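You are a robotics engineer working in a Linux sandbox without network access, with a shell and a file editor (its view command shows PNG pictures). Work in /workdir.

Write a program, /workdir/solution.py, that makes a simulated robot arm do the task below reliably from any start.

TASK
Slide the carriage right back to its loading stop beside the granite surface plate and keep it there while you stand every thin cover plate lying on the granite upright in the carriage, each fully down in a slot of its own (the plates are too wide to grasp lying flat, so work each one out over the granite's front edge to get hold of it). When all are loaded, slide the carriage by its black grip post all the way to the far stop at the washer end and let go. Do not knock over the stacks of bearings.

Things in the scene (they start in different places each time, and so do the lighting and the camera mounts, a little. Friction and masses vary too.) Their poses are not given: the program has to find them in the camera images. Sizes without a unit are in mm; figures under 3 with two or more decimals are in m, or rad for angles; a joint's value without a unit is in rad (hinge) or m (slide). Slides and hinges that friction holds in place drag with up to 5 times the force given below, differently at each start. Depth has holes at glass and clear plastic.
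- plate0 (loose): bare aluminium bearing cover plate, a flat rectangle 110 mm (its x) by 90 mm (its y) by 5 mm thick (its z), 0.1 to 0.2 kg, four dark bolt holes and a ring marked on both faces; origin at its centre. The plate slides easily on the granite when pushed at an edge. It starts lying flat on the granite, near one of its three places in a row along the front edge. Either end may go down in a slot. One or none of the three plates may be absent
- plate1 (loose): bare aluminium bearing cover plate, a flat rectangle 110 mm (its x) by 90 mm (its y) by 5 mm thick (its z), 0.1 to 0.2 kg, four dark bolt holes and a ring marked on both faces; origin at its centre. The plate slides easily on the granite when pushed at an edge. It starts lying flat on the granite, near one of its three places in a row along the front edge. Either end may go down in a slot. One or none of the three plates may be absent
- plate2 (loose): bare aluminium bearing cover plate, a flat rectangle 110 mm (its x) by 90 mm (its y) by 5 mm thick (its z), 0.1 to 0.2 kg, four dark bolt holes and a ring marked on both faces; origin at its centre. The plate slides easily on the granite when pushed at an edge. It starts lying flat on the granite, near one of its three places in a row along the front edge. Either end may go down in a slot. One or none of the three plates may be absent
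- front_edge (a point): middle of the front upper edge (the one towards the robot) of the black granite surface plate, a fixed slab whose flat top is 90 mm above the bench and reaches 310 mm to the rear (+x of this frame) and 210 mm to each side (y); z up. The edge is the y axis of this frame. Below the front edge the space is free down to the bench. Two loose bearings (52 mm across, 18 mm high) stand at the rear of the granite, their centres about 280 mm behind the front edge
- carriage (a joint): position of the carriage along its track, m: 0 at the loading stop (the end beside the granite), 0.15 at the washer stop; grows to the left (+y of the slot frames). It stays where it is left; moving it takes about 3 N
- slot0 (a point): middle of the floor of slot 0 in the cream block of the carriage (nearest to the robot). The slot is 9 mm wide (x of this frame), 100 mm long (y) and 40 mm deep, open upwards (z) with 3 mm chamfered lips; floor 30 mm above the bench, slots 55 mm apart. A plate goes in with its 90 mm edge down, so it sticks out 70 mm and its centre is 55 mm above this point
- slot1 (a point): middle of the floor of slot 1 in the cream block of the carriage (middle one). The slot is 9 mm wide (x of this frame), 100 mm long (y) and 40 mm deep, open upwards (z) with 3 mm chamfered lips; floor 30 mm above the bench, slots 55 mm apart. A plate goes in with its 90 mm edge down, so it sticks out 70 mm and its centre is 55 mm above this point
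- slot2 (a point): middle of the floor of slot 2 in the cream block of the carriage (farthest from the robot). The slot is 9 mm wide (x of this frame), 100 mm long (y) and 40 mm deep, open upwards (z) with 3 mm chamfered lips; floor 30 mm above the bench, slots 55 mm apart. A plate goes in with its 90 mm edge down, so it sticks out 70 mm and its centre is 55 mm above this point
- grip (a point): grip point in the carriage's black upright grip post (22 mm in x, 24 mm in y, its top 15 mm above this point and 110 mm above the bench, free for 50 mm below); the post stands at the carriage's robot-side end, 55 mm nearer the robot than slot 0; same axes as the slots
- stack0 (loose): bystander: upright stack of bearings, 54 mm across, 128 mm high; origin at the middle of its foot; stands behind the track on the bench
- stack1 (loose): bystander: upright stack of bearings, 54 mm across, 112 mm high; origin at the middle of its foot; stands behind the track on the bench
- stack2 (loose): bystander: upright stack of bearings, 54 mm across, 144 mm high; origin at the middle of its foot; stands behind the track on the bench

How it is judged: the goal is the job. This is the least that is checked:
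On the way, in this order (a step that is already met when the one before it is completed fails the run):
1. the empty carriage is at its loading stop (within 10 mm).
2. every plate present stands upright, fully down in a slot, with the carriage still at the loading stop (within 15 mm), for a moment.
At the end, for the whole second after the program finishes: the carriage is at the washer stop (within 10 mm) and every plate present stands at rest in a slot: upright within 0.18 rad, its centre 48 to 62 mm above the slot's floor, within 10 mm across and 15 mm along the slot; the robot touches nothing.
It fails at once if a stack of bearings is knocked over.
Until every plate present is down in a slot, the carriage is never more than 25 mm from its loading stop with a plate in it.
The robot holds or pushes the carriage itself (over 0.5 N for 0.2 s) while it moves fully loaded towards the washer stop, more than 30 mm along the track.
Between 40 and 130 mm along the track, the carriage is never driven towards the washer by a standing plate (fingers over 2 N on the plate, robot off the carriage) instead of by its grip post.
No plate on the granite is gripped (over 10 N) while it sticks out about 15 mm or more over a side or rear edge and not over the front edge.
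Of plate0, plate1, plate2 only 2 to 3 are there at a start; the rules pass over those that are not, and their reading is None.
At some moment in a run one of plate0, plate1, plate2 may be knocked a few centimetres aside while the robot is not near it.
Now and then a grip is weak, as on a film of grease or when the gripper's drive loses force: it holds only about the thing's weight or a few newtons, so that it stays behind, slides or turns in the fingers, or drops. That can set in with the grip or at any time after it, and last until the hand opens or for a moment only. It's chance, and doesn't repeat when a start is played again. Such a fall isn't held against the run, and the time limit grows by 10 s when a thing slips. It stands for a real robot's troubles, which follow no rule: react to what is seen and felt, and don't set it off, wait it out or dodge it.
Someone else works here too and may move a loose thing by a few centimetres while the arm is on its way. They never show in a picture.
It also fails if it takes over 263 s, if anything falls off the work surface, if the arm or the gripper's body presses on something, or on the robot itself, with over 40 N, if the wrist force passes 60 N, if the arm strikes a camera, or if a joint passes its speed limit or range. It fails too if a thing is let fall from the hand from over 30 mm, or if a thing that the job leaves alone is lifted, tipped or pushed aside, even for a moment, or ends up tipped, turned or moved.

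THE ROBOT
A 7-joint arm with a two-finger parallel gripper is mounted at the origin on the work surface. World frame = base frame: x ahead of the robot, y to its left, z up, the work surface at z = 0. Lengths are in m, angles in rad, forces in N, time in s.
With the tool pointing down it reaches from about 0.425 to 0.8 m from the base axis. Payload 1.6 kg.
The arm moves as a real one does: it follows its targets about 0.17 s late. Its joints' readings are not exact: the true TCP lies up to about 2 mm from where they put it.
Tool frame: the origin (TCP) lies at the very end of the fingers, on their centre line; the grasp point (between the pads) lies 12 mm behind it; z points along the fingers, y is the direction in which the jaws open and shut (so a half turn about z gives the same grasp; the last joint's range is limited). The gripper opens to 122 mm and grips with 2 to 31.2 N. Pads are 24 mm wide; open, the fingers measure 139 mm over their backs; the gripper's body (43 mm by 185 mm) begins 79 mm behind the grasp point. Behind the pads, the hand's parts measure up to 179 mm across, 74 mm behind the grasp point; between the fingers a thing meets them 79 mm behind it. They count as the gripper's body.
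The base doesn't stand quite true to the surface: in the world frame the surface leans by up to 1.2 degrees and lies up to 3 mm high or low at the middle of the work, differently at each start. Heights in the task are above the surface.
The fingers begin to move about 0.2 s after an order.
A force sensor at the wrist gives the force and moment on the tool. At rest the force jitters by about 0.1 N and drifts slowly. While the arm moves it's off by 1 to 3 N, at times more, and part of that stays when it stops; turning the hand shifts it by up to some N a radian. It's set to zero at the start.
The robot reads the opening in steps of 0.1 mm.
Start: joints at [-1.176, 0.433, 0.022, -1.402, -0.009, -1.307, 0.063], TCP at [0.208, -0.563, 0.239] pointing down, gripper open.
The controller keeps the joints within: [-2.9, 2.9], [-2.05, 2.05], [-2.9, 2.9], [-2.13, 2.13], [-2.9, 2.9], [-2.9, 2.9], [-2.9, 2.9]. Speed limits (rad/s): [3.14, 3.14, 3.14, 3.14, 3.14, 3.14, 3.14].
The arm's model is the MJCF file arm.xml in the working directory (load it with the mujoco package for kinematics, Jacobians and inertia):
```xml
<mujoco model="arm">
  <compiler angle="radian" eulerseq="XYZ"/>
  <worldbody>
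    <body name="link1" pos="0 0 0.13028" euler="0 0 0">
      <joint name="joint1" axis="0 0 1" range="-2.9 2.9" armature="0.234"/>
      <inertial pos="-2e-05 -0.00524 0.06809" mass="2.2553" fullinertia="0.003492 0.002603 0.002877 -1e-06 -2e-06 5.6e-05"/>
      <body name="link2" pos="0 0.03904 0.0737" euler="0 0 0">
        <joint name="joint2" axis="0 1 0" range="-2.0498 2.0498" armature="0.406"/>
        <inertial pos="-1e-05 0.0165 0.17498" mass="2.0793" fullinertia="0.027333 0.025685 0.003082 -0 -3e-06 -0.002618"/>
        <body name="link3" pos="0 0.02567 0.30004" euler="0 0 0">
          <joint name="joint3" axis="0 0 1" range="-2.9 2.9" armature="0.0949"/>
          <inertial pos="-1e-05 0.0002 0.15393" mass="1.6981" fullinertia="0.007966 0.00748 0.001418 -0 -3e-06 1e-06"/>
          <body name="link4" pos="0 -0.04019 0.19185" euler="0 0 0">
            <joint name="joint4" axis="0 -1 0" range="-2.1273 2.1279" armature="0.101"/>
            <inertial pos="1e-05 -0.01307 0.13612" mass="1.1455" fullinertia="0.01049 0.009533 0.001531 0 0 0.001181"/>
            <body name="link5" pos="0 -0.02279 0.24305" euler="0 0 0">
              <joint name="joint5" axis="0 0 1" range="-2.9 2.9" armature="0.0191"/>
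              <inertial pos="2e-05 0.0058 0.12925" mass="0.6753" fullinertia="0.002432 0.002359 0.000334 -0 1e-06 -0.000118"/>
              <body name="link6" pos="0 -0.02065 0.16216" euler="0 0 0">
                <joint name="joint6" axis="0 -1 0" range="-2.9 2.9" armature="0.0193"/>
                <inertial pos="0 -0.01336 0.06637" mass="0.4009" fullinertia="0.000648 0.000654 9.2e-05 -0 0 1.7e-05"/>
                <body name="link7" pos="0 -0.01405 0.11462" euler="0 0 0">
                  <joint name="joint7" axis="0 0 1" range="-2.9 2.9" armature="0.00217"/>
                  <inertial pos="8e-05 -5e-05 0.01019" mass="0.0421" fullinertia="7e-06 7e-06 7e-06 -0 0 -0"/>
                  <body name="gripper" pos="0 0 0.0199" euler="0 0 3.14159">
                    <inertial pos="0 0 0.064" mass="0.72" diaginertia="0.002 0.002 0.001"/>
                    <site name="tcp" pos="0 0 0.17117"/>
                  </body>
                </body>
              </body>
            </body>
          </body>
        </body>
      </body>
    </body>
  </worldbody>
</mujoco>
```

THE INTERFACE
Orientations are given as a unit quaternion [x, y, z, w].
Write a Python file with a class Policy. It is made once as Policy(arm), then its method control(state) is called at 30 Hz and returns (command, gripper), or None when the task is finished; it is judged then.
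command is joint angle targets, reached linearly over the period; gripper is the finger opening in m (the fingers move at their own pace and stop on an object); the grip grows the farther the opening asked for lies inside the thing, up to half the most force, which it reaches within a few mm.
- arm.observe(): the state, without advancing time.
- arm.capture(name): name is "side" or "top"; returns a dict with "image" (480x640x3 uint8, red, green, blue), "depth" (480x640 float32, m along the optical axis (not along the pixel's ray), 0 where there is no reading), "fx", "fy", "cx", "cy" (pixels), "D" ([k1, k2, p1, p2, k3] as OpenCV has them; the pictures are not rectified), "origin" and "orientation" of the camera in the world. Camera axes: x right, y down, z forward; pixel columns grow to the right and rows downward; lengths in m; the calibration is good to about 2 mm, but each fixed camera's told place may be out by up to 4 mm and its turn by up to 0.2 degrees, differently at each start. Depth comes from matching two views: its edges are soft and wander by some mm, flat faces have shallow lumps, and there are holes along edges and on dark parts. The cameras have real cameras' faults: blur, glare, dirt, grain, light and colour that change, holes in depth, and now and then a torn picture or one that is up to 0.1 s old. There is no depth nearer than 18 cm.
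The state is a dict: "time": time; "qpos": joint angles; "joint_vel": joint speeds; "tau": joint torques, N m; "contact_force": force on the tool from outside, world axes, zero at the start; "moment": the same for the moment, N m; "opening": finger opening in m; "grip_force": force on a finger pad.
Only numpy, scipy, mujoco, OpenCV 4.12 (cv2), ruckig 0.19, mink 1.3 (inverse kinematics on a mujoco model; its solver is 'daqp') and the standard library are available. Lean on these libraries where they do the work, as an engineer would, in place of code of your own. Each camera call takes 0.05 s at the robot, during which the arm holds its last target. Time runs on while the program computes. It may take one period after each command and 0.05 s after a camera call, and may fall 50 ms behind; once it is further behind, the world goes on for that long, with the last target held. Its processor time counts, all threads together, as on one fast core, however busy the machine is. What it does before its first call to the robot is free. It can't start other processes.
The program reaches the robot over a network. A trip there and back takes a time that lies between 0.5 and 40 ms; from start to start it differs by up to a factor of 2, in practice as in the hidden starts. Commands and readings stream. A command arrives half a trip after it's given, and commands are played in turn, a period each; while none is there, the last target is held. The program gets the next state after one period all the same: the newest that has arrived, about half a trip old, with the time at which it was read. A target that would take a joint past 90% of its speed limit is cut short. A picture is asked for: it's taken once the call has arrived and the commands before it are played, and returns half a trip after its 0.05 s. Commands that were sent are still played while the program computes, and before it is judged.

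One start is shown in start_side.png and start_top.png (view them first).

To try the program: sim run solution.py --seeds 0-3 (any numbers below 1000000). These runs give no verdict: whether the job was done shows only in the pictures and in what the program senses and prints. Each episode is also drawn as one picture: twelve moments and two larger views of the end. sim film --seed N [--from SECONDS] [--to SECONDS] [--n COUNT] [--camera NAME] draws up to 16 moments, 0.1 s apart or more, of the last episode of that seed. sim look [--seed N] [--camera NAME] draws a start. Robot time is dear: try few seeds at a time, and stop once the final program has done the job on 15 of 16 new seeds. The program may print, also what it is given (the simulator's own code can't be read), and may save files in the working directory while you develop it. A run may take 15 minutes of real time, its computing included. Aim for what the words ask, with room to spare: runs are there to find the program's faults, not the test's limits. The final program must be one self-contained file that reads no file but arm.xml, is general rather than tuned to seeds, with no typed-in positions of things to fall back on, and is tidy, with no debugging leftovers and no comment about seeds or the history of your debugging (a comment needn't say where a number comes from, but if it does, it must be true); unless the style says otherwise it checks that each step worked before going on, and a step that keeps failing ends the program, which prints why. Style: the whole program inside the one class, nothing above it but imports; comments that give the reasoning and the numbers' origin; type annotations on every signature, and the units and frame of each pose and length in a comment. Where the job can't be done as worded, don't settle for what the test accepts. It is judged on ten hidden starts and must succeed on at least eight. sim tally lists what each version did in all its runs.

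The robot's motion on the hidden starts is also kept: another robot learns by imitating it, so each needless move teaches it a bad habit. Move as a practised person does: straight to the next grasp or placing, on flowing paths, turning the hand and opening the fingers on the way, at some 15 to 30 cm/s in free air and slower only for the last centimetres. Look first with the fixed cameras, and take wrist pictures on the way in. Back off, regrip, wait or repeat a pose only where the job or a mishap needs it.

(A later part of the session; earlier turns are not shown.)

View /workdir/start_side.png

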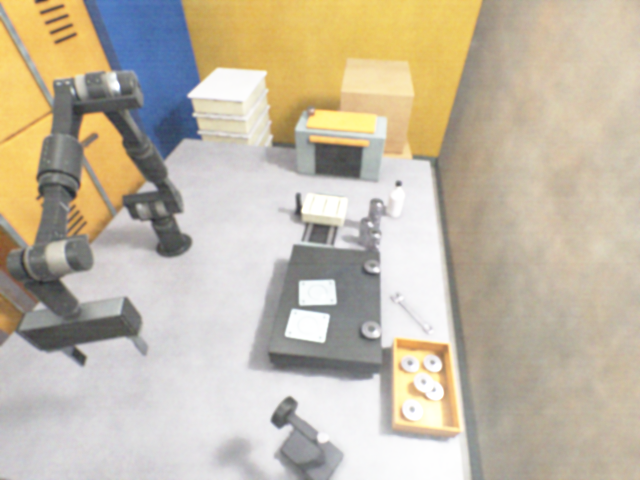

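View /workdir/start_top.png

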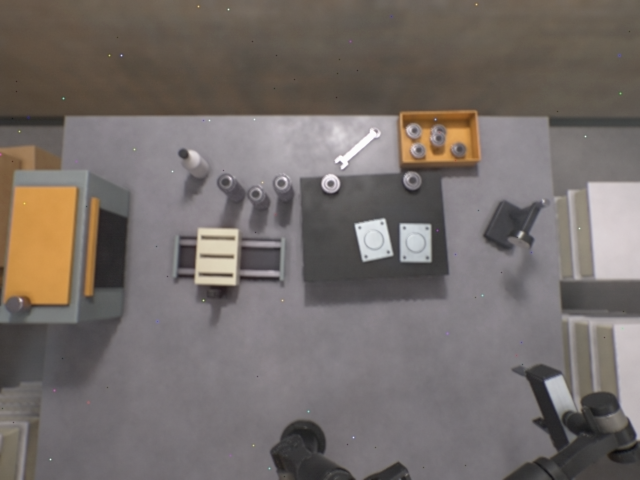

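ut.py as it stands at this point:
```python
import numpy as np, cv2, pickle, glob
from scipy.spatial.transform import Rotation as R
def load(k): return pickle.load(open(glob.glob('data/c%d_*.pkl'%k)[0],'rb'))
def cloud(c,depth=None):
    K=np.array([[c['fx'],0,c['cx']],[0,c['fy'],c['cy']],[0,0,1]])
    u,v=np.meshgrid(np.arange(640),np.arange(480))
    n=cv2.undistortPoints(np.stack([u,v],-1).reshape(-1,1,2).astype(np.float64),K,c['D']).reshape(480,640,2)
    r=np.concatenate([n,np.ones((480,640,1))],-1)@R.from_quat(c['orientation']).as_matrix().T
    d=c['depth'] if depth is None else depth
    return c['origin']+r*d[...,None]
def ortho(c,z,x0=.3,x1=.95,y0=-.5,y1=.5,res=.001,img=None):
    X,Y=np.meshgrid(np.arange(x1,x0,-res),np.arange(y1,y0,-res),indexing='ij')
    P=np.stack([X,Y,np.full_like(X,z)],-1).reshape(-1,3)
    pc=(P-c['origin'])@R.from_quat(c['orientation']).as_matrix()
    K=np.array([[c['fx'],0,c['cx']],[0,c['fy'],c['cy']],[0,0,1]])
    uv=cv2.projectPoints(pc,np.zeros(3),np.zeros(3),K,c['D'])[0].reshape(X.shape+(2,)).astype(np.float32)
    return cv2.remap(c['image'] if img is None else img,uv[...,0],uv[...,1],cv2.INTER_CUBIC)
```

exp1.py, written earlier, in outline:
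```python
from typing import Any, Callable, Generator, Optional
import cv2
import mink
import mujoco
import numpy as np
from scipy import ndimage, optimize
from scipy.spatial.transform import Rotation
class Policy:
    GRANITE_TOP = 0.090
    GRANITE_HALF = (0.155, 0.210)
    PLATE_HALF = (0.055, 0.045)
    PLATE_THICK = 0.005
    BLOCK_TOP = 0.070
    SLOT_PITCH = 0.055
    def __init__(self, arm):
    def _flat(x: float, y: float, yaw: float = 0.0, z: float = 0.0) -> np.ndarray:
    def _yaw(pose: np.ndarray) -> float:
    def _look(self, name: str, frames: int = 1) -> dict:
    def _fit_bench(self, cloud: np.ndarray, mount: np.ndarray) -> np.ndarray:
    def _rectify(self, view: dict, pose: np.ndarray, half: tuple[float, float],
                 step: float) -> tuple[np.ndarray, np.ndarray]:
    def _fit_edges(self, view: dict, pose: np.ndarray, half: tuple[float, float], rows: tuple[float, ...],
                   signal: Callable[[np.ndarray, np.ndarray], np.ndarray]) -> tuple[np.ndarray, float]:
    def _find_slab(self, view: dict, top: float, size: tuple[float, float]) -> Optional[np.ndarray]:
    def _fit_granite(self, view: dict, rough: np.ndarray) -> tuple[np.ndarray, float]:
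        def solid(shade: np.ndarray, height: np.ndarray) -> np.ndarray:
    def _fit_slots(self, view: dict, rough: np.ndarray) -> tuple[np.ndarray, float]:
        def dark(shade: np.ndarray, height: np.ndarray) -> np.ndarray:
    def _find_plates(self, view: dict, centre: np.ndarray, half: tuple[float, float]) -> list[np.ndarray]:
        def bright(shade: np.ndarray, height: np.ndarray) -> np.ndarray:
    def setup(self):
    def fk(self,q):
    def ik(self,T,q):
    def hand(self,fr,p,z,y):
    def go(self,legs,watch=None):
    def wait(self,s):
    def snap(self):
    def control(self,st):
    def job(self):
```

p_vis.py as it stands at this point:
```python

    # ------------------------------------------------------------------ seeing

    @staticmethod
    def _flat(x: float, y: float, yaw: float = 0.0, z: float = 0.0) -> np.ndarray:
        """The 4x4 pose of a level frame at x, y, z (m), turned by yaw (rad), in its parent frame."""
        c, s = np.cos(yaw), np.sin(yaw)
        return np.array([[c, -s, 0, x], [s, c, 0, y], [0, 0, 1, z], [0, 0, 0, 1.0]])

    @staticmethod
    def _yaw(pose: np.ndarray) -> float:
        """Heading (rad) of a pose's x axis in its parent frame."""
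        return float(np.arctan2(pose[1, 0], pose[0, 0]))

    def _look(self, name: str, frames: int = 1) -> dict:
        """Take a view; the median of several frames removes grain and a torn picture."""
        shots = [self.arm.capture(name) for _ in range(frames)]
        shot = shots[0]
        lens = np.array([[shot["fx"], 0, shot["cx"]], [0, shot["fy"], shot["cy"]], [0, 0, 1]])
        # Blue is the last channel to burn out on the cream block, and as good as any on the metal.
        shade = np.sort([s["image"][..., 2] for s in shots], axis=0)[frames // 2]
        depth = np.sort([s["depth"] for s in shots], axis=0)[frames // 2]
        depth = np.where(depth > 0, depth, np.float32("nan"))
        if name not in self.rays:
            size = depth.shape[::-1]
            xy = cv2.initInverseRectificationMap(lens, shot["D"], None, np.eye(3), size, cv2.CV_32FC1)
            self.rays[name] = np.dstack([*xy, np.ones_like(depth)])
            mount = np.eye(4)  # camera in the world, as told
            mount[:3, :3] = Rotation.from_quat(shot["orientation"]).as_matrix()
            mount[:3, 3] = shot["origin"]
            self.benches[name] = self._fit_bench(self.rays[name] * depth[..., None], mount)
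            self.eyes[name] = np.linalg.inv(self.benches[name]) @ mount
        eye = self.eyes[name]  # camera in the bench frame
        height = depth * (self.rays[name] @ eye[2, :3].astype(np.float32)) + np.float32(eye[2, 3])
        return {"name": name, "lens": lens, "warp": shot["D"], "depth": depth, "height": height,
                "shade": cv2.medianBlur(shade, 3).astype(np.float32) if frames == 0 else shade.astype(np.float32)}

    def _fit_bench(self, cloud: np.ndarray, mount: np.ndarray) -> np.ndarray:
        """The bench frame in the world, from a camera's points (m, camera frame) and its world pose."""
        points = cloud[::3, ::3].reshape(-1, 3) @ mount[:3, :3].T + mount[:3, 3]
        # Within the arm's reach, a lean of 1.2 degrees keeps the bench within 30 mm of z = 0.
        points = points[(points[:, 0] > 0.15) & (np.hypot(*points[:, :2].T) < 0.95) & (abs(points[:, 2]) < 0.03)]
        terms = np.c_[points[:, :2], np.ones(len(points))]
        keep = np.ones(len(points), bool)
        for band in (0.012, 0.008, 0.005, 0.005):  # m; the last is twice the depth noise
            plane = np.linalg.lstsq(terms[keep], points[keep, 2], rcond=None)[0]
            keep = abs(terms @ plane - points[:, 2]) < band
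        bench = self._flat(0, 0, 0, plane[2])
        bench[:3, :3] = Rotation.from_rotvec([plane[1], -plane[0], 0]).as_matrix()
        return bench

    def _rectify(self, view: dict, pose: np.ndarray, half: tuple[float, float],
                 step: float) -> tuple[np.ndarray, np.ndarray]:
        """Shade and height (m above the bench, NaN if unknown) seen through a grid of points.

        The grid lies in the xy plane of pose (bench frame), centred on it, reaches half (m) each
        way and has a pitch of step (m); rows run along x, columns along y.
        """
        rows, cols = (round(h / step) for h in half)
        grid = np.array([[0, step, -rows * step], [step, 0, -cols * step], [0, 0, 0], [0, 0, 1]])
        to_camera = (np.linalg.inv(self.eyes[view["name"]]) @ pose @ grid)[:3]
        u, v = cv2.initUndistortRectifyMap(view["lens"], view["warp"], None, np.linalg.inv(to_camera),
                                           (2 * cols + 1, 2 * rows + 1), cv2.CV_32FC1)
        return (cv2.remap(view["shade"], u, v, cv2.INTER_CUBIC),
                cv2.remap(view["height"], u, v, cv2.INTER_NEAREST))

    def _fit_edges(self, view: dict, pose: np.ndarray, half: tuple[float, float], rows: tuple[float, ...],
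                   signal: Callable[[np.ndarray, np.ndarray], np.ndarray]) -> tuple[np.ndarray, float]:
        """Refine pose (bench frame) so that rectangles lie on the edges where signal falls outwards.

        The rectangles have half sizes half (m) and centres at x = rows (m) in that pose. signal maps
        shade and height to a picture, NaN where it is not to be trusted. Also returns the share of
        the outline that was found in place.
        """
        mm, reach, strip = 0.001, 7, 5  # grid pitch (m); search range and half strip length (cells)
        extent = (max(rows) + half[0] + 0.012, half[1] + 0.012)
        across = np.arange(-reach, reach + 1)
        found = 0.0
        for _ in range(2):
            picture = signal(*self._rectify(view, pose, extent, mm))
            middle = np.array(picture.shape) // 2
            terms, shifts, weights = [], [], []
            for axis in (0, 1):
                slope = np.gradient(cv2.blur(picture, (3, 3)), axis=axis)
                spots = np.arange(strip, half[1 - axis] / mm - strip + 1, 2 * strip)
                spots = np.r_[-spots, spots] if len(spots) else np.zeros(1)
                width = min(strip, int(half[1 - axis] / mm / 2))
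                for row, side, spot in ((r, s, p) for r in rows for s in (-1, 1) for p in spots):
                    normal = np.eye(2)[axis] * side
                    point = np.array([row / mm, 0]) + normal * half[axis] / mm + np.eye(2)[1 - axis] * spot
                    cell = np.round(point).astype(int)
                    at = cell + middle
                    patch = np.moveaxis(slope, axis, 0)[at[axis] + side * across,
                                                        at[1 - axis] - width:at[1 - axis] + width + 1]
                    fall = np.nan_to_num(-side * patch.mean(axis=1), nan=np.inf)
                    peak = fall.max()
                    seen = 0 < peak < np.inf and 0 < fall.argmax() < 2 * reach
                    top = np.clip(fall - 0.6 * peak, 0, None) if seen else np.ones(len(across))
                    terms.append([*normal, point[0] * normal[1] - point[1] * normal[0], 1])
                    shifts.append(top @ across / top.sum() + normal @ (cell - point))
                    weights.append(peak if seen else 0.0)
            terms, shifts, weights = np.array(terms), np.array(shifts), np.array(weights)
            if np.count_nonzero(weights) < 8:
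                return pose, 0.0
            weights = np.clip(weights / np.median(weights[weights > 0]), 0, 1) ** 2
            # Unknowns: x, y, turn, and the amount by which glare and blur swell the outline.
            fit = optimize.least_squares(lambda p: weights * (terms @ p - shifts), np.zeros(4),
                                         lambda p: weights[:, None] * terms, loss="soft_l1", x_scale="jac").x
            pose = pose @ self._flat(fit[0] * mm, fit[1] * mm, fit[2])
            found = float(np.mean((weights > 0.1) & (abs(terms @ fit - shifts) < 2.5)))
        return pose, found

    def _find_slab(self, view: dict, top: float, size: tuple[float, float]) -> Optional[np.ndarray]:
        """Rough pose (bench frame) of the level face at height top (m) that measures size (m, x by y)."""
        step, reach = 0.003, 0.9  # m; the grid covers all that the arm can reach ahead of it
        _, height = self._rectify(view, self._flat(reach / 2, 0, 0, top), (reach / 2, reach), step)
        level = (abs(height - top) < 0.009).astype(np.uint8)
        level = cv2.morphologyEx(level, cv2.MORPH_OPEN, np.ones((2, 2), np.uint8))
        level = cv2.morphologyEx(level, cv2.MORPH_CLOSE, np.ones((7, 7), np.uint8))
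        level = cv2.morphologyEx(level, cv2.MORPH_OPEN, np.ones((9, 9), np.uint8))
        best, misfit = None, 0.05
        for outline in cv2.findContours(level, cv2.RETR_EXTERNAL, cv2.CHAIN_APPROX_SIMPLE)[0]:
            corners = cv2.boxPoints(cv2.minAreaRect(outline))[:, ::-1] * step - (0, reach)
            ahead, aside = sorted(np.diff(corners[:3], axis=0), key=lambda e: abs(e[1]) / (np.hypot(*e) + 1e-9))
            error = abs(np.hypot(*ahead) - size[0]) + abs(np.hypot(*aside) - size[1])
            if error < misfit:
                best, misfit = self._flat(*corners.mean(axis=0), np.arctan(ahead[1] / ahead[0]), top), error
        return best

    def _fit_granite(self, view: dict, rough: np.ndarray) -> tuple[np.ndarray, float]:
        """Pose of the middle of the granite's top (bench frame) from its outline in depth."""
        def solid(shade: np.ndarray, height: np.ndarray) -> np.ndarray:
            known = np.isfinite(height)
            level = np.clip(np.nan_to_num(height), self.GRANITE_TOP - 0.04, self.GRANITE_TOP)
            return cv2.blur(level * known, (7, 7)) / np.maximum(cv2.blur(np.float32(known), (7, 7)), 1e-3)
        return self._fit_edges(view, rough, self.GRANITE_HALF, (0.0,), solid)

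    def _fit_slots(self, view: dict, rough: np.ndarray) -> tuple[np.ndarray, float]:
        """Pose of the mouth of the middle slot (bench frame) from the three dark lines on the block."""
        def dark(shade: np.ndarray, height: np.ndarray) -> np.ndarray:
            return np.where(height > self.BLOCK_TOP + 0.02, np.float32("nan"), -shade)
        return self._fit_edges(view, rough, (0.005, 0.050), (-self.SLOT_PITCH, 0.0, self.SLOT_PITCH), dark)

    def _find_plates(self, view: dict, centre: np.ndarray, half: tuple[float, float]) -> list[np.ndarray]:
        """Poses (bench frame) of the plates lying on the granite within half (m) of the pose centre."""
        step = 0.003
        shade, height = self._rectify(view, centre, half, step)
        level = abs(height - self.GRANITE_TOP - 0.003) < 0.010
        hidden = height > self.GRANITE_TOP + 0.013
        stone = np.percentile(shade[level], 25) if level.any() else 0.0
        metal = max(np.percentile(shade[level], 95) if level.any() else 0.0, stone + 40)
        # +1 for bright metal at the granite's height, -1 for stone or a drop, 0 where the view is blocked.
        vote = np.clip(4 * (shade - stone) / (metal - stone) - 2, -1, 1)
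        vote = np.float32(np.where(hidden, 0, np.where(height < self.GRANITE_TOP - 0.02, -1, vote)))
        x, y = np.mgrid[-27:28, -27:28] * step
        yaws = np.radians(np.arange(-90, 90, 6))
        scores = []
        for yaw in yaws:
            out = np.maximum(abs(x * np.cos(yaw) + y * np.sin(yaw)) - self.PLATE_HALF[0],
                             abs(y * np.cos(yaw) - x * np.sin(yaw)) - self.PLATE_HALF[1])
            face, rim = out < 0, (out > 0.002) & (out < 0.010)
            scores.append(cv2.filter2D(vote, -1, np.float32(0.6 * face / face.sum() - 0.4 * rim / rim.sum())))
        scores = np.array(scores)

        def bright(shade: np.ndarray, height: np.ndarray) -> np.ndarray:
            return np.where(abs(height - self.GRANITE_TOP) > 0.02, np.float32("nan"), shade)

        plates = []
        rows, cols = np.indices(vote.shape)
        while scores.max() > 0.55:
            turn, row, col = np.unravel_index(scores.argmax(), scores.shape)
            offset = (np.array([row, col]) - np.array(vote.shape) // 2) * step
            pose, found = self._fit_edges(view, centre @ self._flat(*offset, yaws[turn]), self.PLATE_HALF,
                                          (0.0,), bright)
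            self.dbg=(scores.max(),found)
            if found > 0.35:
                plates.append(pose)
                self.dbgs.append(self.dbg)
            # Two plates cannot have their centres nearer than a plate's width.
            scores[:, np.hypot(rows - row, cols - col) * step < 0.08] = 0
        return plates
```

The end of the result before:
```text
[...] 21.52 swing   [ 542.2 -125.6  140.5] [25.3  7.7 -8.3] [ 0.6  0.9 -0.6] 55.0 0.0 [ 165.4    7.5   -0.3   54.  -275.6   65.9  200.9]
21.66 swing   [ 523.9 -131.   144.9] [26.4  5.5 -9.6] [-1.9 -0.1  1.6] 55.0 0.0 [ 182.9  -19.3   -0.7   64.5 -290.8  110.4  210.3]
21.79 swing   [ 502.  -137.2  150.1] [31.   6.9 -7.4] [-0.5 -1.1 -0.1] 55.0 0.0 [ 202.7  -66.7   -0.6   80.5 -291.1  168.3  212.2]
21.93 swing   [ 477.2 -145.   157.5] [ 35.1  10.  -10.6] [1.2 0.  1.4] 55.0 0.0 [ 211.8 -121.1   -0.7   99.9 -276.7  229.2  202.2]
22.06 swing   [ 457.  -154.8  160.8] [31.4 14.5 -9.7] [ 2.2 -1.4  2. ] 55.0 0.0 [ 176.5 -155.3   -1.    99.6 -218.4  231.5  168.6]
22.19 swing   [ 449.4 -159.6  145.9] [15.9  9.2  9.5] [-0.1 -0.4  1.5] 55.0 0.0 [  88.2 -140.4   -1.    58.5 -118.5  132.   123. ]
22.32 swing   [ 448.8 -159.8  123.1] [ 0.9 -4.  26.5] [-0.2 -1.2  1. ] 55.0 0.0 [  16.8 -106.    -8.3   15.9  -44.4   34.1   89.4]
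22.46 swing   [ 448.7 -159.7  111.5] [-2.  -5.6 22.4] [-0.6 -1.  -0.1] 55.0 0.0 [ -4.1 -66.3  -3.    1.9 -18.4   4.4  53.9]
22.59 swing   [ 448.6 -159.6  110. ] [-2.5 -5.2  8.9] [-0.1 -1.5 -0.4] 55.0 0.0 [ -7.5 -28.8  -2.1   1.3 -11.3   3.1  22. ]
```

```bash
cd /workdir; cat > sn.py <<'E'
from ut import *
import sys
log,views,b=pickle.load(open('exp.pkl','rb'))
ims=[]
for t,tag,a,s in views:
    im=np.vstack([ortho(a,.0925,.35,.78,-.42,.25,.0014),ortho(s,.0925,.35,.78,-.42,.25,.0014)])[...,::-1].copy(); cv2.putText(im,'%.1f %s'%(t,tag),(5,20),0,.7,(0,0,255),2); ims.append(im)
while len(ims)%4: ims.append(ims[0]*0)
cv2.imwrite('a.png',np.vstack([np.hstack(ims[i:i+4]) for i in range(0,len(ims),4)]))
E
python sn.py
```

View /workdir/a.png

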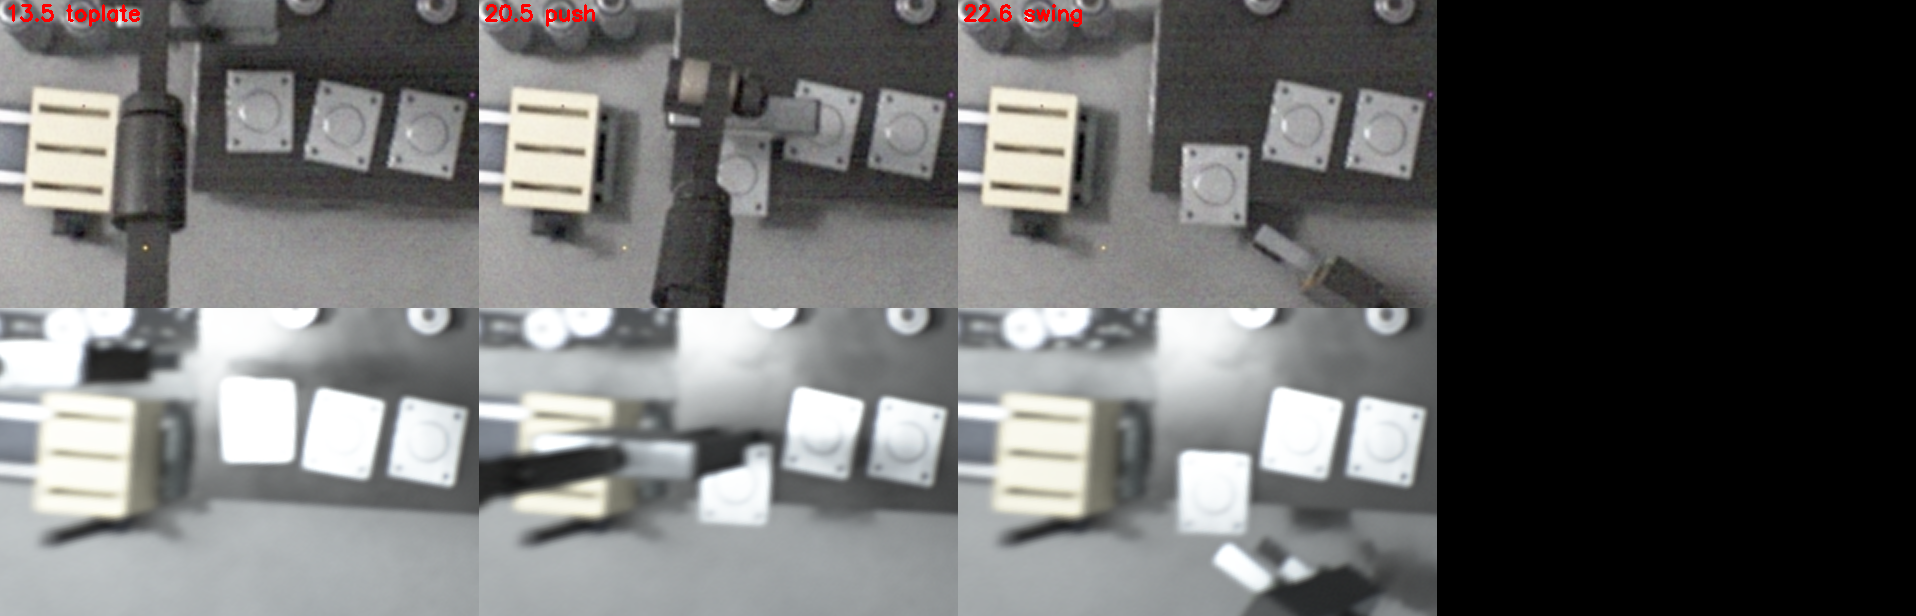

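```bash
cd /workdir; cp exp.pkl exp_a.pkl; cat > an3.py <<'E'
from ut import *
from exp1 import *
log,views,b=pickle.load(open('exp_a.pkl','rb'))
class Arm:
    def capture(s,n): return views[s.i][2 if n=='top' else 3]
A=Arm();P=Policy(A);P.setup();A.i=0
v=P._look('top'); A.i=2; v=P._look('top')
g,_=P._fit_granite(v,P._find_slab(v,.09,(.31,.42)) if P._find_slab(v,.09,(.31,.42)) is not None else P._flat(.654,-.2325,-.065,.09)); e=g@P._flat(-.155,0)
p=e@P._flat(.015,.118,0,.0025)
print(len(P._find_plates(v,p,(.12,.12))),P.dbg,P.dbgs)
s,h=P._rectify(v,p,(.12,.12),.0005)
cv2.imwrite('a.png',np.hstack([s,np.nan_to_num(h)*2000]))
def bright(shade,height): return np.where(abs(height - .09) > 0.02, np.float32("nan"), shade)
r=P._fit_edges(v,p,P.PLATE_HALF,(0.,),bright); print(np.linalg.inv(e)@r[0],r[1])
E
python an3.py
```

View /workdir/a.png

```text
1 (np.float32(0.68797356), 0.5555555555555556) [(np.float32(0.68797356), 0.5555555555555556)]
[[ 1.00000000e+00 -2.98228314e-18  0.00000000e+00  1.50000000e-02]
 [ 1.08680706e-17  1.00000000e+00  0.00000000e+00  1.18000000e-01]
 [ 0.00000000e+00  0.00000000e+00  1.00000000e+00  2.50000000e-03]
 [ 0.00000000e+00  0.00000000e+00  0.00000000e+00  1.00000000e+00]] 0.0
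[ WARN:0@0.467] global loadsave.cpp:1063 imwrite_ Unsupported depth image for selected encoder is fallbacked to CV_8U.
```

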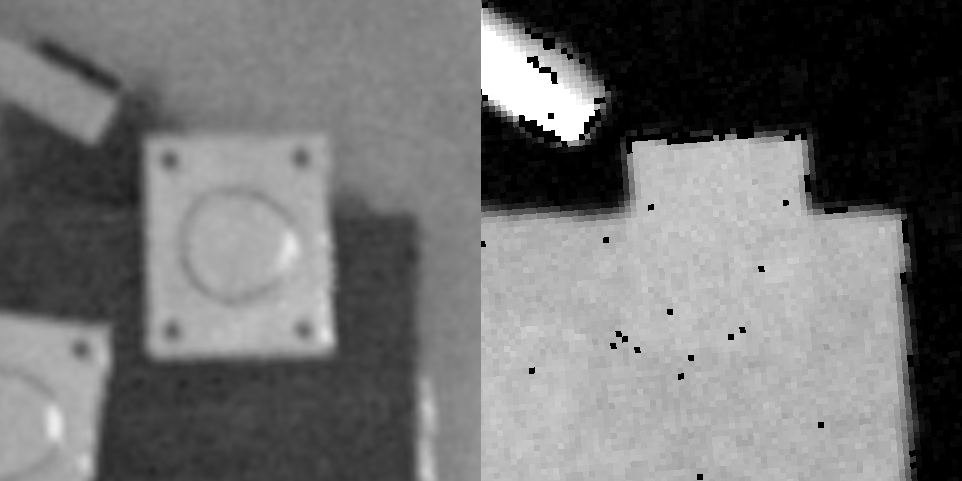

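```bash
cd /workdir; sed -i 's/np.gradient(cv2.blur(picture, (3, 3)), axis=axis)/np.gradient(cv2.GaussianBlur(picture, (3, 3), 0), axis=axis)/' p_vis.py; cat p_head.py p_vis.py exp1.txt > exp1.py; python an3.py 2>&1 | head -7
cat > an4.py <<'E'
from ut import *
from exp1 import *
np.set_printoptions(precision=0,suppress=True,linewidth=250)
class Arm:
    def __init__(s,d): s.d=d; s.i=0
    def capture(s,n): s.i+=1; return s.d[n][s.i%4]
for k in range(10):
    P=Policy(Arm(load(k))); P.setup(); v=P._look('top',3)
    c,cq=P._fit_slots(v,P._find_slab(v,.07,(.165,.12)))
    _,h=P._rectify(v,c@P._flat(0,0,0,-.04),(.025,.26),.001); pr=ndimage.gaussian_filter1d(np.nan_to_num(np.nanmedian(h,axis=0)),2)
    from scipy.signal import find_peaks
    pk=find_peaks(pr,height=(.015,.04),prominence=.008)[0]; print(k,pk-260,pr[pk]*1e3,75-(pk.mean()-260),np.diff(pk))
    if k==5: print(pr[::4]*1e3)
E
python an4.py 2>/dev/null
```

```text
[ WARN:0@0.545] global loadsave.cpp:1063 imwrite_ Unsupported depth image for selected encoder is fallbacked to CV_8U.
2 (np.float32(0.68660927), 0.5555555555555556) [(np.float32(0.93330055), 0.5555555555555556), (np.float32(0.68660927), 0.5555555555555556)]
[[ 0.9998675  -0.01627807  0.          0.01710127]
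 [ 0.01627807  0.9998675   0.          0.11726168]
 [ 0.          0.          1.          0.0025    ]
 [ 0.          0.          0.          1.        ]] 0.5555555555555556
0 [-169  159] [24. 24.] 80.0 [328]
1 [-176  151] [24. 22.] 87.5 [327]
2 [-136  193] [23. 25.] 46.5 [329]
3 [-190  140] [22. 23.] 100.0 [330]
4 [-146  183] [25. 25.] 56.5 [329]
5 [-145  183] [23. 25.] 56.0 [328]
[91. 92. 91. 90. 90. 87. 73. 39.  9.  2.  1.  1.  2.  1.  1.  2.  1. -0. -1. -0. -1. -0.  0. -0. -0. -0.  3. 12. 22. 23. 18. 12.  9.  8.  8.  7.  7.  7.  7.  8.  8.  8.  8.  8.  7.  8.  9.  9.  9. 15. 29. 48. 62. 68. 69. 69. 69. 68. 69. 68. 66. 67.
 67. 67. 67. 66. 67. 67. 68. 68. 66. 66. 66. 66. 66. 66. 67. 67. 67. 68. 69. 68. 60. 40. 18. 11.  9.  8.  8.  9. 10. 10. 10.  9.  9.  9.  9.  8.  8.  8.  8.  8.  8.  8.  8.  8.  8.  9. 13. 19. 24. 25. 18.  8.  1. -1. -2. -2. -0. -1. -1. -1. -1. -0.
  0. -0. -1. -0.  0. -1. -2.]
6 [-142  182] [24. 24.] 55.0 [324]
7 [-149  178] [23. 24.] 60.5 [327]
8 [-163  162] [23. 25.] 75.5 [325]
9 [-144  186] [24. 25.] 54.0 [330]
```

```bash
cd /workdir; cat > p_head.py <<'E'
from typing import Any, Callable, Generator, Optional

import cv2
import mink
import mujoco
import numpy as np
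from scipy import ndimage, optimize
from scipy.spatial.transform import Rotation


class Policy:
    """Load the cover plates into the carriage and send it to the washer.

    Each plate is pushed out over the granite's front edge with two fingertips, pinched by the
    overhang, swung upright and lowered into a slot.

    Lengths are in m, angles in rad, forces in N, times in s. A pose is a 4x4 matrix, and unless a
    comment says otherwise it is given in the bench frame: z = 0 is the bench top, z its normal, and
    x, y are those of the robot's base, tilted along with it. Other frames:
      edge     middle of the granite's front upper edge; x to the rear, y to the left, z up
      block    mouth of the carriage's middle slot; x away from the robot, y to the washer, z up
      plate    centre of a plate; x along its length, away from the end that is gripped, z its normal
      tool     at the fingertips; z along the fingers, y across the jaws
    """

    # One step of the job: a generator that yields once per control period.
    Step = Generator[None, None, Any]
    # One leg of a move: tool pose to reach, tool speed (m/s), finger opening on the way (m).
    Leg = tuple[np.ndarray, float, float]

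    # Sizes from the task (m).
    RATE = 30  # Hz
    GRANITE_TOP = 0.090  # above the bench
    GRANITE_HALF = (0.155, 0.210)  # half sizes along the edge frame's x, y
    PLATE_HALF = (0.055, 0.045)  # half sizes along the plate frame's x, y
    PLATE_THICK = 0.005
    BLOCK_TOP = 0.070  # above the bench
    SLOT_DEPTH = 0.040
    SLOT_PITCH = 0.055
    POST = (-0.110, 0.0, 0.025)  # grip point, block frame
    TRAVEL = 0.150  # from the loading stop to the washer stop
    PAD = 0.012  # half a pad's width, and also from the fingertips back to the grasp point

    # Sizes measured in the top camera's depth pictures (m).
    BLOCK_SIZE = (0.165, 0.120)  # along the block frame's x, y
    STOP_TOP = 0.025  # the track's end stops, above the bench
    STOP_HALF_SPAN = 0.164  # from the middle of the track to either end stop

    # The overhang leaves the plate's centre 13 mm inside the edge, and lets the whole pad onto the plate.
    OVERHANG = 0.042
    # With upright jaws the gripper's 185 mm body would scrape the bench. Pitching the hand, and with it
    # the plate about its rear edge, by this much (rad) lifts the body some 15 mm clear.
    PITCH = np.radians(8)
    # Openings (m): around the post, for pushing and pinching a plate, and between standing plates.
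    POST_OPEN, PLATE_OPEN, SLOT_OPEN = 0.050, 0.055, 0.030
    # Tool speeds (m/s): free air, close to things, and feeling for contact.
    FAST, NEAR, FEEL = 0.28, 0.12, 0.02
    TRIES = 4  # of any one step, before the program gives up

    def __init__(self, arm: Any) -> None:
        self.arm = arm
        self.kinematics = mink.Configuration(mujoco.MjModel.from_xml_path("arm.xml"))
        self.reach = mink.FrameTask("tcp", "site", position_cost=1.0, orientation_cost=0.3, lm_damping=0.01)
        # The spare joint is spent on keeping joint 3 straight, so the elbow stays up and poses repeat.
        self.posture = mink.PostureTask(self.kinematics.model, cost=np.array([0, 0, 0.02, 0, 0, 0, 0]) + 1e-4)
        self.posture.set_target(np.zeros(7))
        self.limits = [mink.ConfigurationLimit(self.kinematics.model)]

        self.rays: dict[str, np.ndarray] = {}  # per camera: each pixel's ray at depth 1, camera frame
        self.benches: dict[str, np.ndarray] = {}  # per camera: the bench frame in the world, as it sees it
        self.eyes: dict[str, np.ndarray] = {}  # per camera: its pose in that bench frame
        self.bench = np.eye(4)  # the bench frame in the world, as the arm finds it by touch
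        self.edge = np.eye(4)  # pose of the edge frame
        self.block = np.eye(4)  # pose of the block frame
        self.filled: list[int] = []  # slots that hold a plate
        self.touched = False  # whether the granite's height has been felt yet

        self.state: dict = {}
        self.joints = np.zeros(7)  # last joint targets (rad)
        self.opening = 0.0  # last opening asked for (m)
        self.job = self._job()

    def control(self, state: dict) -> Optional[tuple[np.ndarray, float]]:
        """Run the job for one period: joint targets (rad) and opening (m), or None at the end."""
        if not self.state:
            self.joints, self.opening = np.array(state["qpos"]), state["opening"]
        self.state = state
        try:
            next(self.job)
        except StopIteration:
            return None
        except RuntimeError as reason:
            print(f"Stopped at {state['time']:.1f} s: {reason}")
            return None
        return self.joints, self.opening
E
cat > p_job.py <<'E'

    # ------------------------------------------------------------------ the job

    def _job(self) -> Step:
        """The whole task, from the first look to letting go of the carriage."""
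        plates, position = self._survey()
        count = len(plates)
        yield from self._slide_carriage(-position, [])
        way_out = [self._rise(0.07, self.POST_OPEN)]
        while len(self.filled) < count:
            plate = max(plates, key=lambda p: p[1, 3])
            plates = yield from self._approach(plate, way_out)
            plates.sort(key=lambda p: p[1, 3])
            plate = plates.pop()
            plate = yield from self._push_out(plate)
            plate, slant = yield from self._reach_round(plate)
            held = yield from self._pinch(plate, slant)
            yield from self._insert(held, len(self.filled))
            self.filled.append(len(self.filled))
            way_out = [self._rise(0.06, self.SLOT_OPEN)]
        yield from self._slide_carriage(self.TRAVEL, way_out)
        yield from self._move([self._rise(0.07, self.POST_OPEN)])
        yield from self._settle()

    def _survey(self) -> tuple[list[np.ndarray], float]:
        """Find the granite and the carriage; return the plates' poses and the carriage's position (m)."""
        top, side = self._look("top", 3), self._look("side")
        granite = self._find_slab(top, self.GRANITE_TOP, tuple(2 * h for h in self.GRANITE_HALF))
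        block = self._find_slab(top, self.BLOCK_TOP, self.BLOCK_SIZE)
        granite, _ = self._fit_granite(top, granite)
        self.block, _ = self._fit_slots(top, block, (0, 1, 2))
        self.edge = granite @ self._flat(-self.GRANITE_HALF[0], 0)
        self.bench = self.benches["top"].copy()
        other, found = self._fit_granite(side, granite)
        if found > 0.5:
            self.bench[:3, 3] += (self.benches["side"] @ other - self.benches["top"] @ granite)[:3, 3] / 2
        self.note('prior', (self.bench - self.benches['top'])[:3, 3] * 1e3)
        return self._plates_on_granite(top), self._track_position(top)

    def _plates_on_granite(self, view: dict) -> list[np.ndarray]:
        return self._find_plates(view, self.edge @ self._flat(0.11, 0, 0, self.PLATE_THICK / 2), (0.20, 0.25))

    def _track_position(self, view: dict) -> float:
        step = 0.001
        _, height = self._rectify(view, self.block @ self._flat(0, 0, 0, self.STOP_TOP - self.BLOCK_TOP), (0.025, 0.28), step)
        profile = np.median(np.nan_to_num(height), axis=0)
        likeness = ndimage.gaussian_filter1d(-abs(profile - self.STOP_TOP), 3)
        positions = np.arange(-0.01, self.TRAVEL + 0.01, step)
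        score = sum(likeness[len(profile) // 2 + np.round((self.TRAVEL / 2 - positions + end) / step).astype(int)]
                    for end in (-self.STOP_HALF_SPAN, self.STOP_HALF_SPAN))
        return float(positions[score.argmax()])

    def _slide_carriage(self, distance: float, way_out: list[Leg]) -> Step:
        def post(y: float, lift: float = 0.0) -> np.ndarray:
            return self._down(self.block, self.POST[0], y, self.POST[2] - self.PAD + lift)
        yield from self._move([*way_out, (post(0, 0.08), self.FAST, self.POST_OPEN), (post(0), self.NEAR, self.POST_OPEN)])
        yield from self._fingers(0.0)
        at = self._tool_in(self.block)
        self.note('post', at[1] * 1e3, self.state['opening'])
        if not self.filled:
            self.bench = self.bench @ self.block @ self._flat(0, at[1]) @ np.linalg.inv(self.block)
        way = np.sign(distance)
        trail = []

        def stalled() -> bool:
            trail.append(way * self._tool_in(self.block)[1])
            return trail[-1] > abs(distance) - 0.008 and trail[-1] - trail[-7:][0] < 0.0005 and len(trail) > 7
        hit = yield from self._move([(post(distance), self.NEAR, 0.0), (post(distance + way * 0.05), 0.03, 0.0)], stalled)
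        moved = self._tool_in(self.block)[1]
        self.note('slide', distance * 1e3, moved * 1e3, hit, self.state['contact_force'])
        yield from self._move([(post(moved), self.NEAR, 0.0)])
        yield from self._fingers(self.POST_OPEN)
        self.block = self.block @ self._flat(0, moved)

    def _approach(self, plate: np.ndarray, way_out: list[Leg]) -> Step:
        x, y = self._local(self.edge, plate)[:2, 3]
        yield from self._move([*way_out, (self._down(self.edge, x + 0.045, y + 0.06, 0.065), self.FAST, self.PLATE_OPEN)])
        return self._plates_on_granite(self._look("top"))

    def _push_out(self, plate: np.ndarray) -> Step:
        behind = self.PLATE_HALF[0] + self.PAD
        y = self._local(self.edge, plate)[1, 3]
        base = plate @ self._flat(0, 0, 0, -self.PLATE_THICK / 2)
        goal = self.edge @ self._flat(self.PLATE_HALF[0] - self.OVERHANG, y)
        doubt = 0.004 if self.touched else 0.009
        trail = []

        def contact() -> bool:
            z = self._tool_in(self.edge)[2]
            trail.append(self.state["contact_force"][2])
            return z < doubt + 0.004 and len(trail) > 12 and trail[-1] - np.median(trail[-12:-4]) > 2.5
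        hit = yield from self._move([(self._down(base, behind + 0.012, 0, 0.03), self.FAST, self.PLATE_OPEN),
                               (self._down(base, behind + 0.012, 0, doubt + 0.002), self.NEAR, self.PLATE_OPEN),
                               (self._down(base, behind + 0.012, 0, -doubt - 0.004), self.FEEL, self.PLATE_OPEN)], contact)
        z = self._tool_in(self.edge)[2]
        self.note('touch', z * 1e3, hit)
        self.bench = self.bench @ self._flat(0, 0, 0, z)
        self.touched = True
        skim = 0.0025
        yield from self._move([(self._down(base, behind + 0.012, 0, skim), self.NEAR, self.PLATE_OPEN)])
        yield from self._move([(self._down(base, behind, 0, skim), 0.05, self.PLATE_OPEN),
                               (self._down(goal, behind, 0, skim), 0.10, self.PLATE_OPEN)])
        yield from self._settle()
        self.pushed = self._tool_in(self.edge)[0] - behind
        self.note('pushed', self._tool_in(goal) * 1e3, self.state['contact_force'])
        return goal @ self._flat(0, 0, 0, self.PLATE_THICK / 2)

    def _hold(self, slant: float, inset: float) -> np.ndarray:
        along = np.array([np.cos(slant), np.sin(slant), 0])
        return self._hand(np.array([inset - self.PLATE_HALF[0], 0, 0]) + self.PAD * along, along, np.array([0, 0, -1.0]))

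    def _pitched(self, plate: np.ndarray) -> np.ndarray:
        turn = np.eye(4)
        turn[:3, :3] = Rotation.from_rotvec([0, self.PITCH, 0]).as_matrix()
        return plate @ self._flat(self.PLATE_HALF[0], 0) @ turn @ self._flat(-self.PLATE_HALF[0], 0)

    def _reach_round(self, plate: np.ndarray) -> Step:
        for slant in np.radians(np.arange(25, 80, 5)):
            grasp = self._pitched(plate) @ self._hold(slant, 0.018)
            ready = grasp @ self._flat(0, 0, 0, -0.045 * np.sin(slant) - 0.045)
            if all(abs(self._solve(p, self.joints)[3]) < 2.02 for p in (grasp, ready)):
                break
        here = self._pose(self.joints)
        yield from self._move([(self._flat(0.004, 0, 0, 0.04) @ here, self.FAST, self.PLATE_OPEN),
                               (self._flat(0, 0, 0, 0.06) @ ready, self.FAST, self.PLATE_OPEN),
                               (ready, self.FAST, self.PLATE_OPEN)])
        view = self._look("top")
        seen = min(self._find_plates(view, plate, (0.09, 0.09)), key=lambda p: np.linalg.norm(p - plate))
        rel = self._local(plate, seen)
        dx = self.pushed - self._local(self.edge, seen)[0, 3]
        self.note('seen', rel[:2, 3] * 1e3, np.degrees(self._yaw(rel)), 'dx', dx * 1e3, np.degrees(slant))
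        assert np.linalg.norm(rel[:2, 3]) < 0.02
        self.bench = self.bench @ self._flat(dx, 0)
        b, f = self._fit_slots(view, self.block, [s for s in range(3) if s not in self.filled])
        self.note('block', self._local(self.block, b)[:2, 3] * 1e3, f)
        return seen, slant

    def _pinch(self, plate: np.ndarray, slant: float) -> Step:
        overhang = self.PLATE_HALF[0] - self._local(self.edge, plate)[0, 3]
        held = self._hold(slant, min(0.018, overhang - 0.022))
        yield from self._move([(self._pitched(plate) @ held, self.NEAR, self.PLATE_OPEN)])
        yield from self._fingers(0.0)
        self.note('pinch', self.state['opening'] * 1e3, self.state['grip_force'], self.state['contact_force'])
        if self.DEV:
            yield from self._move([self._rise(0.04, 0.0)])
            yield from self._settle()
            exp = self._pose(self.state['qpos']) @ np.linalg.inv(held)
            v = self._look('top')
            p, f = self._fit_edges(v, exp, self.PLATE_HALF, (0.0,), lambda s, h: np.where(h > exp[2, 3] + 0.015, np.float32('nan'), s))
            self.note('inhand', self._local(exp, p)[:2, 3] * 1e3, np.degrees(self._yaw(self._local(exp, p))), f)
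        return held

    def _insert(self, held: np.ndarray, slot: int) -> Step:
        upright = np.array([[0, 0, 1, 0], [0, 1, 0, 0], [-1, 0, 0, self.PLATE_HALF[0]], [0, 0, 0, 1.0]])
        mouth = self.block @ self._flat((slot - 1) * self.SLOT_PITCH, 0)

        def over(y: float, z: float) -> np.ndarray:
            return mouth @ self._flat(0, y, 0, z) @ upright @ held

        def foot() -> np.ndarray:
            return self._local(mouth, self._pose(self.state["qpos"]) @ np.linalg.inv(held) @ np.linalg.inv(upright))[:3, 3]
        trail = []

        def contact() -> bool:
            trail.append(self.state["contact_force"][2])
            return foot()[2] < 0.012 and trail[-1] - np.median(trail[-24:-6] or [0]) > 5
        lift = [] if self.DEV else [self._rise(0.04, 0.0)]
        yield from self._move([*lift, (over(-0.125, 0.06), self.FAST, 0.0), (over(0, 0.035), 0.2, 0.0), (over(0, 0.012), self.NEAR, 0.0)])
        yield from self._settle()
        self.note('above', foot() * 1e3, self.state['opening'] * 1e3)
        hit = yield from self._move([(over(0, -0.006), 0.03, 0.0), (over(0, -0.032), 0.05, 0.0), (over(0, -0.050), self.FEEL, 0.0)], contact)
        self.note('insert', foot() * 1e3, hit, self.state['contact_force'], self.state['opening'] * 1e3)
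        yield from self._move([(over(0, foot()[2]), self.NEAR, 0.0)])
        yield from self._fingers(self.SLOT_OPEN)
E
cat > p_mov.py <<'E'

    # ------------------------------------------------------------------ moving

    @staticmethod
    def _local(frame: np.ndarray, pose: np.ndarray) -> np.ndarray:
        """The pose in the given frame; both come in the same parent frame."""
        return np.linalg.inv(frame) @ pose

    @staticmethod
    def _hand(tip: np.ndarray, along: np.ndarray, across: np.ndarray) -> np.ndarray:
        """Tool pose from the fingertips' place (m) and the unit z and y axes, all in one frame."""
        pose = np.eye(4)
        pose[:3] = np.c_[np.cross(across, along), across, along, tip]
        return pose

    def _down(self, frame: np.ndarray, x: float, y: float, z: float) -> np.ndarray:
        """Tool pose pointing down at x, y, z (m) of a level frame, with the jaws along that frame's y."""
        return frame @ self._hand(np.array([x, y, z]), np.array([0, 0, -1.0]), np.array([0, -1.0, 0]))

    def _rise(self, height: float, opening: float) -> Leg:
        """The leg straight up by height (m) from the last target, at this opening (m)."""
        return self._flat(0, 0, 0, height) @ self._pose(self.joints), 0.2, opening

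    def _pose(self, joints: np.ndarray) -> np.ndarray:
        """Tool pose at these joint angles (rad)."""
        self.kinematics.update(joints)
        return self._local(self.bench, self.kinematics.get_transform_frame_to_world("tcp", "site").as_matrix())

    def _tool_in(self, frame: np.ndarray) -> np.ndarray:
        """Where the joints' readings put the fingertips (m) in a frame."""
        return self._local(frame, self._pose(self.state["qpos"]))[:3, 3]

    def _solve(self, pose: np.ndarray, start: np.ndarray) -> np.ndarray:
        """Joint angles (rad) that come nearest to a tool pose, going on from start."""
        self.kinematics.update(start)
        self.reach.set_target(mink.SE3.from_matrix(self.bench @ pose))
        for _ in range(30):
            change = mink.solve_ik(self.kinematics, [self.reach, self.posture], 1.0, "daqp", 1e-5, limits=self.limits)
            size = abs(change).max()
            self.kinematics.integrate_inplace(change / max(1.0, size / 0.3), 1.0)  # short steps stay on one branch
            if size < 2e-4:
                break
        return self.kinematics.q.copy()

    def _move(self, legs: list[Leg], stop: Optional[Callable[[], bool]] = None) -> Step:
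        """Flow through the legs without halting between them; True if stop() cut the move short."""
        knots, times, openings = [self.joints], [0.0], [self.opening]
        start = self._pose(self.joints)
        for pose, speed, opening in legs:
            shift = pose[:3, 3] - start[:3, 3]
            turn = Rotation.from_matrix(start[:3, :3].T @ pose[:3, :3]).as_rotvec()
            # Knots 30 mm or 0.2 rad apart keep the tool within a millimetre or so of the straight line.
            count = int(max(np.linalg.norm(shift) / 0.03, np.linalg.norm(turn) / 0.2)) + 1
            for share in np.arange(1, count + 1) / count:
                between = start.copy()
                between[:3, 3] += share * shift
                between[:3, :3] = start[:3, :3] @ Rotation.from_rotvec(share * turn).as_matrix()
                knots.append(self._solve(between, knots[-1]))
                # No joint is asked for more than 1.3 rad/s, well under half its limit.
                times.append(times[-1] + max(np.linalg.norm(shift) / count / speed,
                                             abs(knots[-1] - knots[-2]).max() / 1.3, 1e-3))
                openings.append(opening)
            if np.linalg.norm(self._pose(knots[-1])[:3, 3] - pose[:3, 3]) > 0.005:
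                raise RuntimeError(f"the arm cannot reach {pose[:3, 3].round(3)}")
            start = pose
        # Averaging over half a second rounds the corners and eases the start and the stop.
        window = np.hanning(self.RATE // 2 + 2)[1:-1]
        lead = len(window) // 2
        clock = np.arange(1 - lead, np.ceil(times[-1] * self.RATE) + lead + 1) / self.RATE
        path = np.array([np.interp(clock, times, angles) for angles in np.array(knots).T]).T
        path = ndimage.convolve1d(path, window / window.sum(), axis=0, mode="nearest")
        for now, joints in zip(clock, path):
            if stop is not None and stop():
                return True
            self.joints = joints
            self.opening = openings[min(np.searchsorted(times, now), len(times) - 1)]
            yield
        return False

    def _settle(self) -> Step:
        """Let the arm, which runs late, come within 1.5 mm of its target; half a second at most."""
        target = self._pose(self.joints)
        for _ in range(self.RATE // 2):
            if np.linalg.norm(self._tool_in(target)) < 0.0015:
                return
            yield

    def _fingers(self, opening: float) -> Step:
        """Ask for an opening (m) and wait until the fingers have reached it or stopped on something."""
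        self.opening = opening
        trail = []
        for tick in range(2 * self.RATE):
            yield
            trail.append(self.state["opening"])
            # The fingers start 0.2 s late, so stillness means nothing before 0.4 s.
            if abs(trail[-1] - opening) < 0.004 and opening > 0 or tick > 0.4 * self.RATE and np.ptp(trail[-3:]) < 0.0003:
                return
E
python - <<'E'
s=open('/workdir/p_vis.py').read()
s=s.replace('''cv2.medianBlur(shade, 3).astype(np.float32) if frames == 0 else shade''','shade')
s=s.replace('def _fit_slots(self, view: dict, rough: np.ndarray)','def _fit_slots(self, view: dict, rough: np.ndarray, slots: list[int])').replace('(-self.SLOT_PITCH, 0.0, self.SLOT_PITCH), dark','[(s - 1) * self.SLOT_PITCH for s in slots], dark')
s=s.replace('max(rows) + half[0]','max(map(abs, rows)) + half[0]')
s=s.replace('            self.dbg=(scores.max(),found)\n','').replace('                self.dbgs.append(self.dbg)\n','')
open('/workdir/p_vis.py','w').write(s)
E
cat > p_dev.py <<'E'

_Base = Policy
class Policy(_Base):
    DEV = True
    def __init__(self, arm):
        import os, time
        np.set_printoptions(precision=1, suppress=True, linewidth=170)
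        me = self
        self.log, self.shots = [], []
        class Tap:
            def capture(s, n):
                c = arm.capture(n); me.shots.append((me.state['time'], n, c)); return c
        super().__init__(Tap())
        self.tag = '%d_%d' % (time.time() % 100000, os.getpid()); print('log', self.tag); self.saved = 0
    def note(self, *a):
        print('%.1f' % self.state['time'], *[round(float(x), 2) if isinstance(x, (float, np.floating)) else x for x in a])
    def dump(self):
        import pickle
        with open('logs/%s.pkl' % self.tag, 'ab') as f: pickle.dump((self.log, self.shots, dict(bench=self.bench, edge=self.edge, block=self.block, benches=self.benches)), f)
        self.log, self.shots = [], []
    def control(self, st):
        try: r = super().control(st)
        except Exception:
            import traceback; print(traceback.format_exc()); r = None
        self.log.append(dict(st, cmd=self.joints.copy(), op=self.opening, tc=self._pose(self.joints), tm=self._pose(st['qpos'])))
        if r is None or len(self.log) > 10: self.dump()
        return r
E
mkdir -p logs; cat > mk.sh <<'E'
cat p_head.py p_job.py p_mov.py p_vis.py > solution.py; cat solution.py p_dev.py > dev.py
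E
sh mk.sh; sim run dev.py --seeds 2-3
```

```text
seed 2: ran (42.65 s, 0.19 s of it while the program computed)
  peaks (forces smoothed over 0.04 s; joint_speed as a share of its limit): {'wrist_N': 15.85, 'joint_speed': 0.42}
  printed:
    log 17676_7423
    0.0 prior [ 0.1 -0.5 -2.9]
    5.1 post -0.88 0.02
    6.7 slide -56.0 -63.12 True [-3.7  9.8 10.9]
    11.2 touch -0.93 True
    14.0 pushed [65.4  0.3  0.5] [ 0.5  0.5 -0.2]
    15.9 seen [0.6 4.7] 0.18 dx -2.21 55.0
    15.9 block [0.  0.4] 1.0
    17.7 pinch 4.92 15.59 [-0.4 -1.1 -1. ]
    18.6 inhand [1.6 0.4] -0.28 0.75
    21.6 above [-0.1 -0.7 13.2] 4.92
    22.6 insert [ 0.7  1.4 -1.4] True [-0.7 -1.5  5.2] 4.92
    27.0 touch 0.11 True
    29.2 pushed [67.3  0.3  1.2] [ 0.2 -0.4  0.6]
    31.1 seen [-0.6 -0.5] 0.36 dx 0.91 40.0
    31.1 block [-0.2  0.1] 1.0
    32.9 pinch 4.92 15.6 [-0.6  0.2 -0.5]
    33.7 inhand [ 1.2 -1. ] 0.31 0.83
    36.9 above [-0.2 -0.7 12.9] 4.92
    37.9 insert [ 0.9  1.  -2.9] True [-0.8 -1.3  5.2] 4.92
    Traceback (most recent call last):
      File "/workdir/dev.py", line 567, in control
        try: r = super().control(st)
                 ~~~~~~~~~~~~~~~^^^^
      File "/workdir/dev.py", line 89, in control
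        next(self.job)
        ~~~~^^^^^^^^^^
      File "/workdir/dev.py", line 109, in _job
        plate = plates.pop()
    IndexError: pop from empty list
seed 3: ran (63.84 s, 0.2 s of it while the program computed)
  peaks (forces smoothed over 0.04 s; joint_speed as a share of its limit): {'wrist_N': 59.92, 'joint_speed': 0.46}; upsets: ['plate2 knocked at 40.6 s']
  printed:
    log 17676_7422
    0.0 prior [ 0.3  0.3 -0.2]
    5.1 post 0.14 0.02
    7.1 slide -46.0 -56.27 True [-0.3 18.6  5.1]
    11.5 touch 3.11 True
    13.7 pushed [68.2  0.   2. ] [ 0.1 -0.2 -0.4]
    15.5 seen [-2. -2.] 0.26 dx 3.25 55.0
    15.5 block [-0.1  0.1] 1.0
    17.4 pinch 4.92 15.6 [-0.4 -0.3 -0.6]
    18.2 inhand [1.9 0.5] 0.8 0.81
    21.3 above [ 0.1 -0.6 13.4] 4.92
    22.3 insert [ 0.8  1.6 -3.3] True [-1.2  0.1  5.6] 4.92
    26.7 touch -0.18 True
    29.4 pushed [65.1 -0.4  1.2] [-0.1  0.1 -0. ]
    31.3 seen [ 2.  -2.5] 0.18 dx -3.93 35.0
    31.3 block [-0.2  0.4] 0.57
    33.1 pinch 4.92 15.59 [-0.2  0.1  0.3]
    33.9 inhand [ 1.4 -0.5] 0.4 0.81
    37.1 above [-0.3 -0.7 13.1] 4.92
    38.0 insert [4.8 1.8 3.6] True [2.  0.3 6.4] 4.92
    42.8 touch -0.2 True
    45.6 pushed [65.6 -0.4  1.9] [-0.3 -0.  -0. ]
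    47.5 seen [-0.9  9.1] 0.22 dx -0.44 25.0
    47.5 block [6.8 6.3] 0.45
    49.2 pinch 4.92 15.58 [-0.6 -0.6  0.2]
    50.2 inhand [ 0.7 -0.3] 0.2 0.86
    53.5 above [-0.3 -0.6 13. ] 4.92
    54.3 insert [2.8 0.6 4.1] True [ 0.8 -0.1  4.1] 4.92
    58.0 post 5.19 0.05
    60.5 slide 150.0 159.26 True [-20.3 -14.7  43.7]
seed 2 drawn, picture: /workdir/pics/film_14_2.png
seed 3 drawn, picture: /workdir/pics/film_14_3.png
2 run
```

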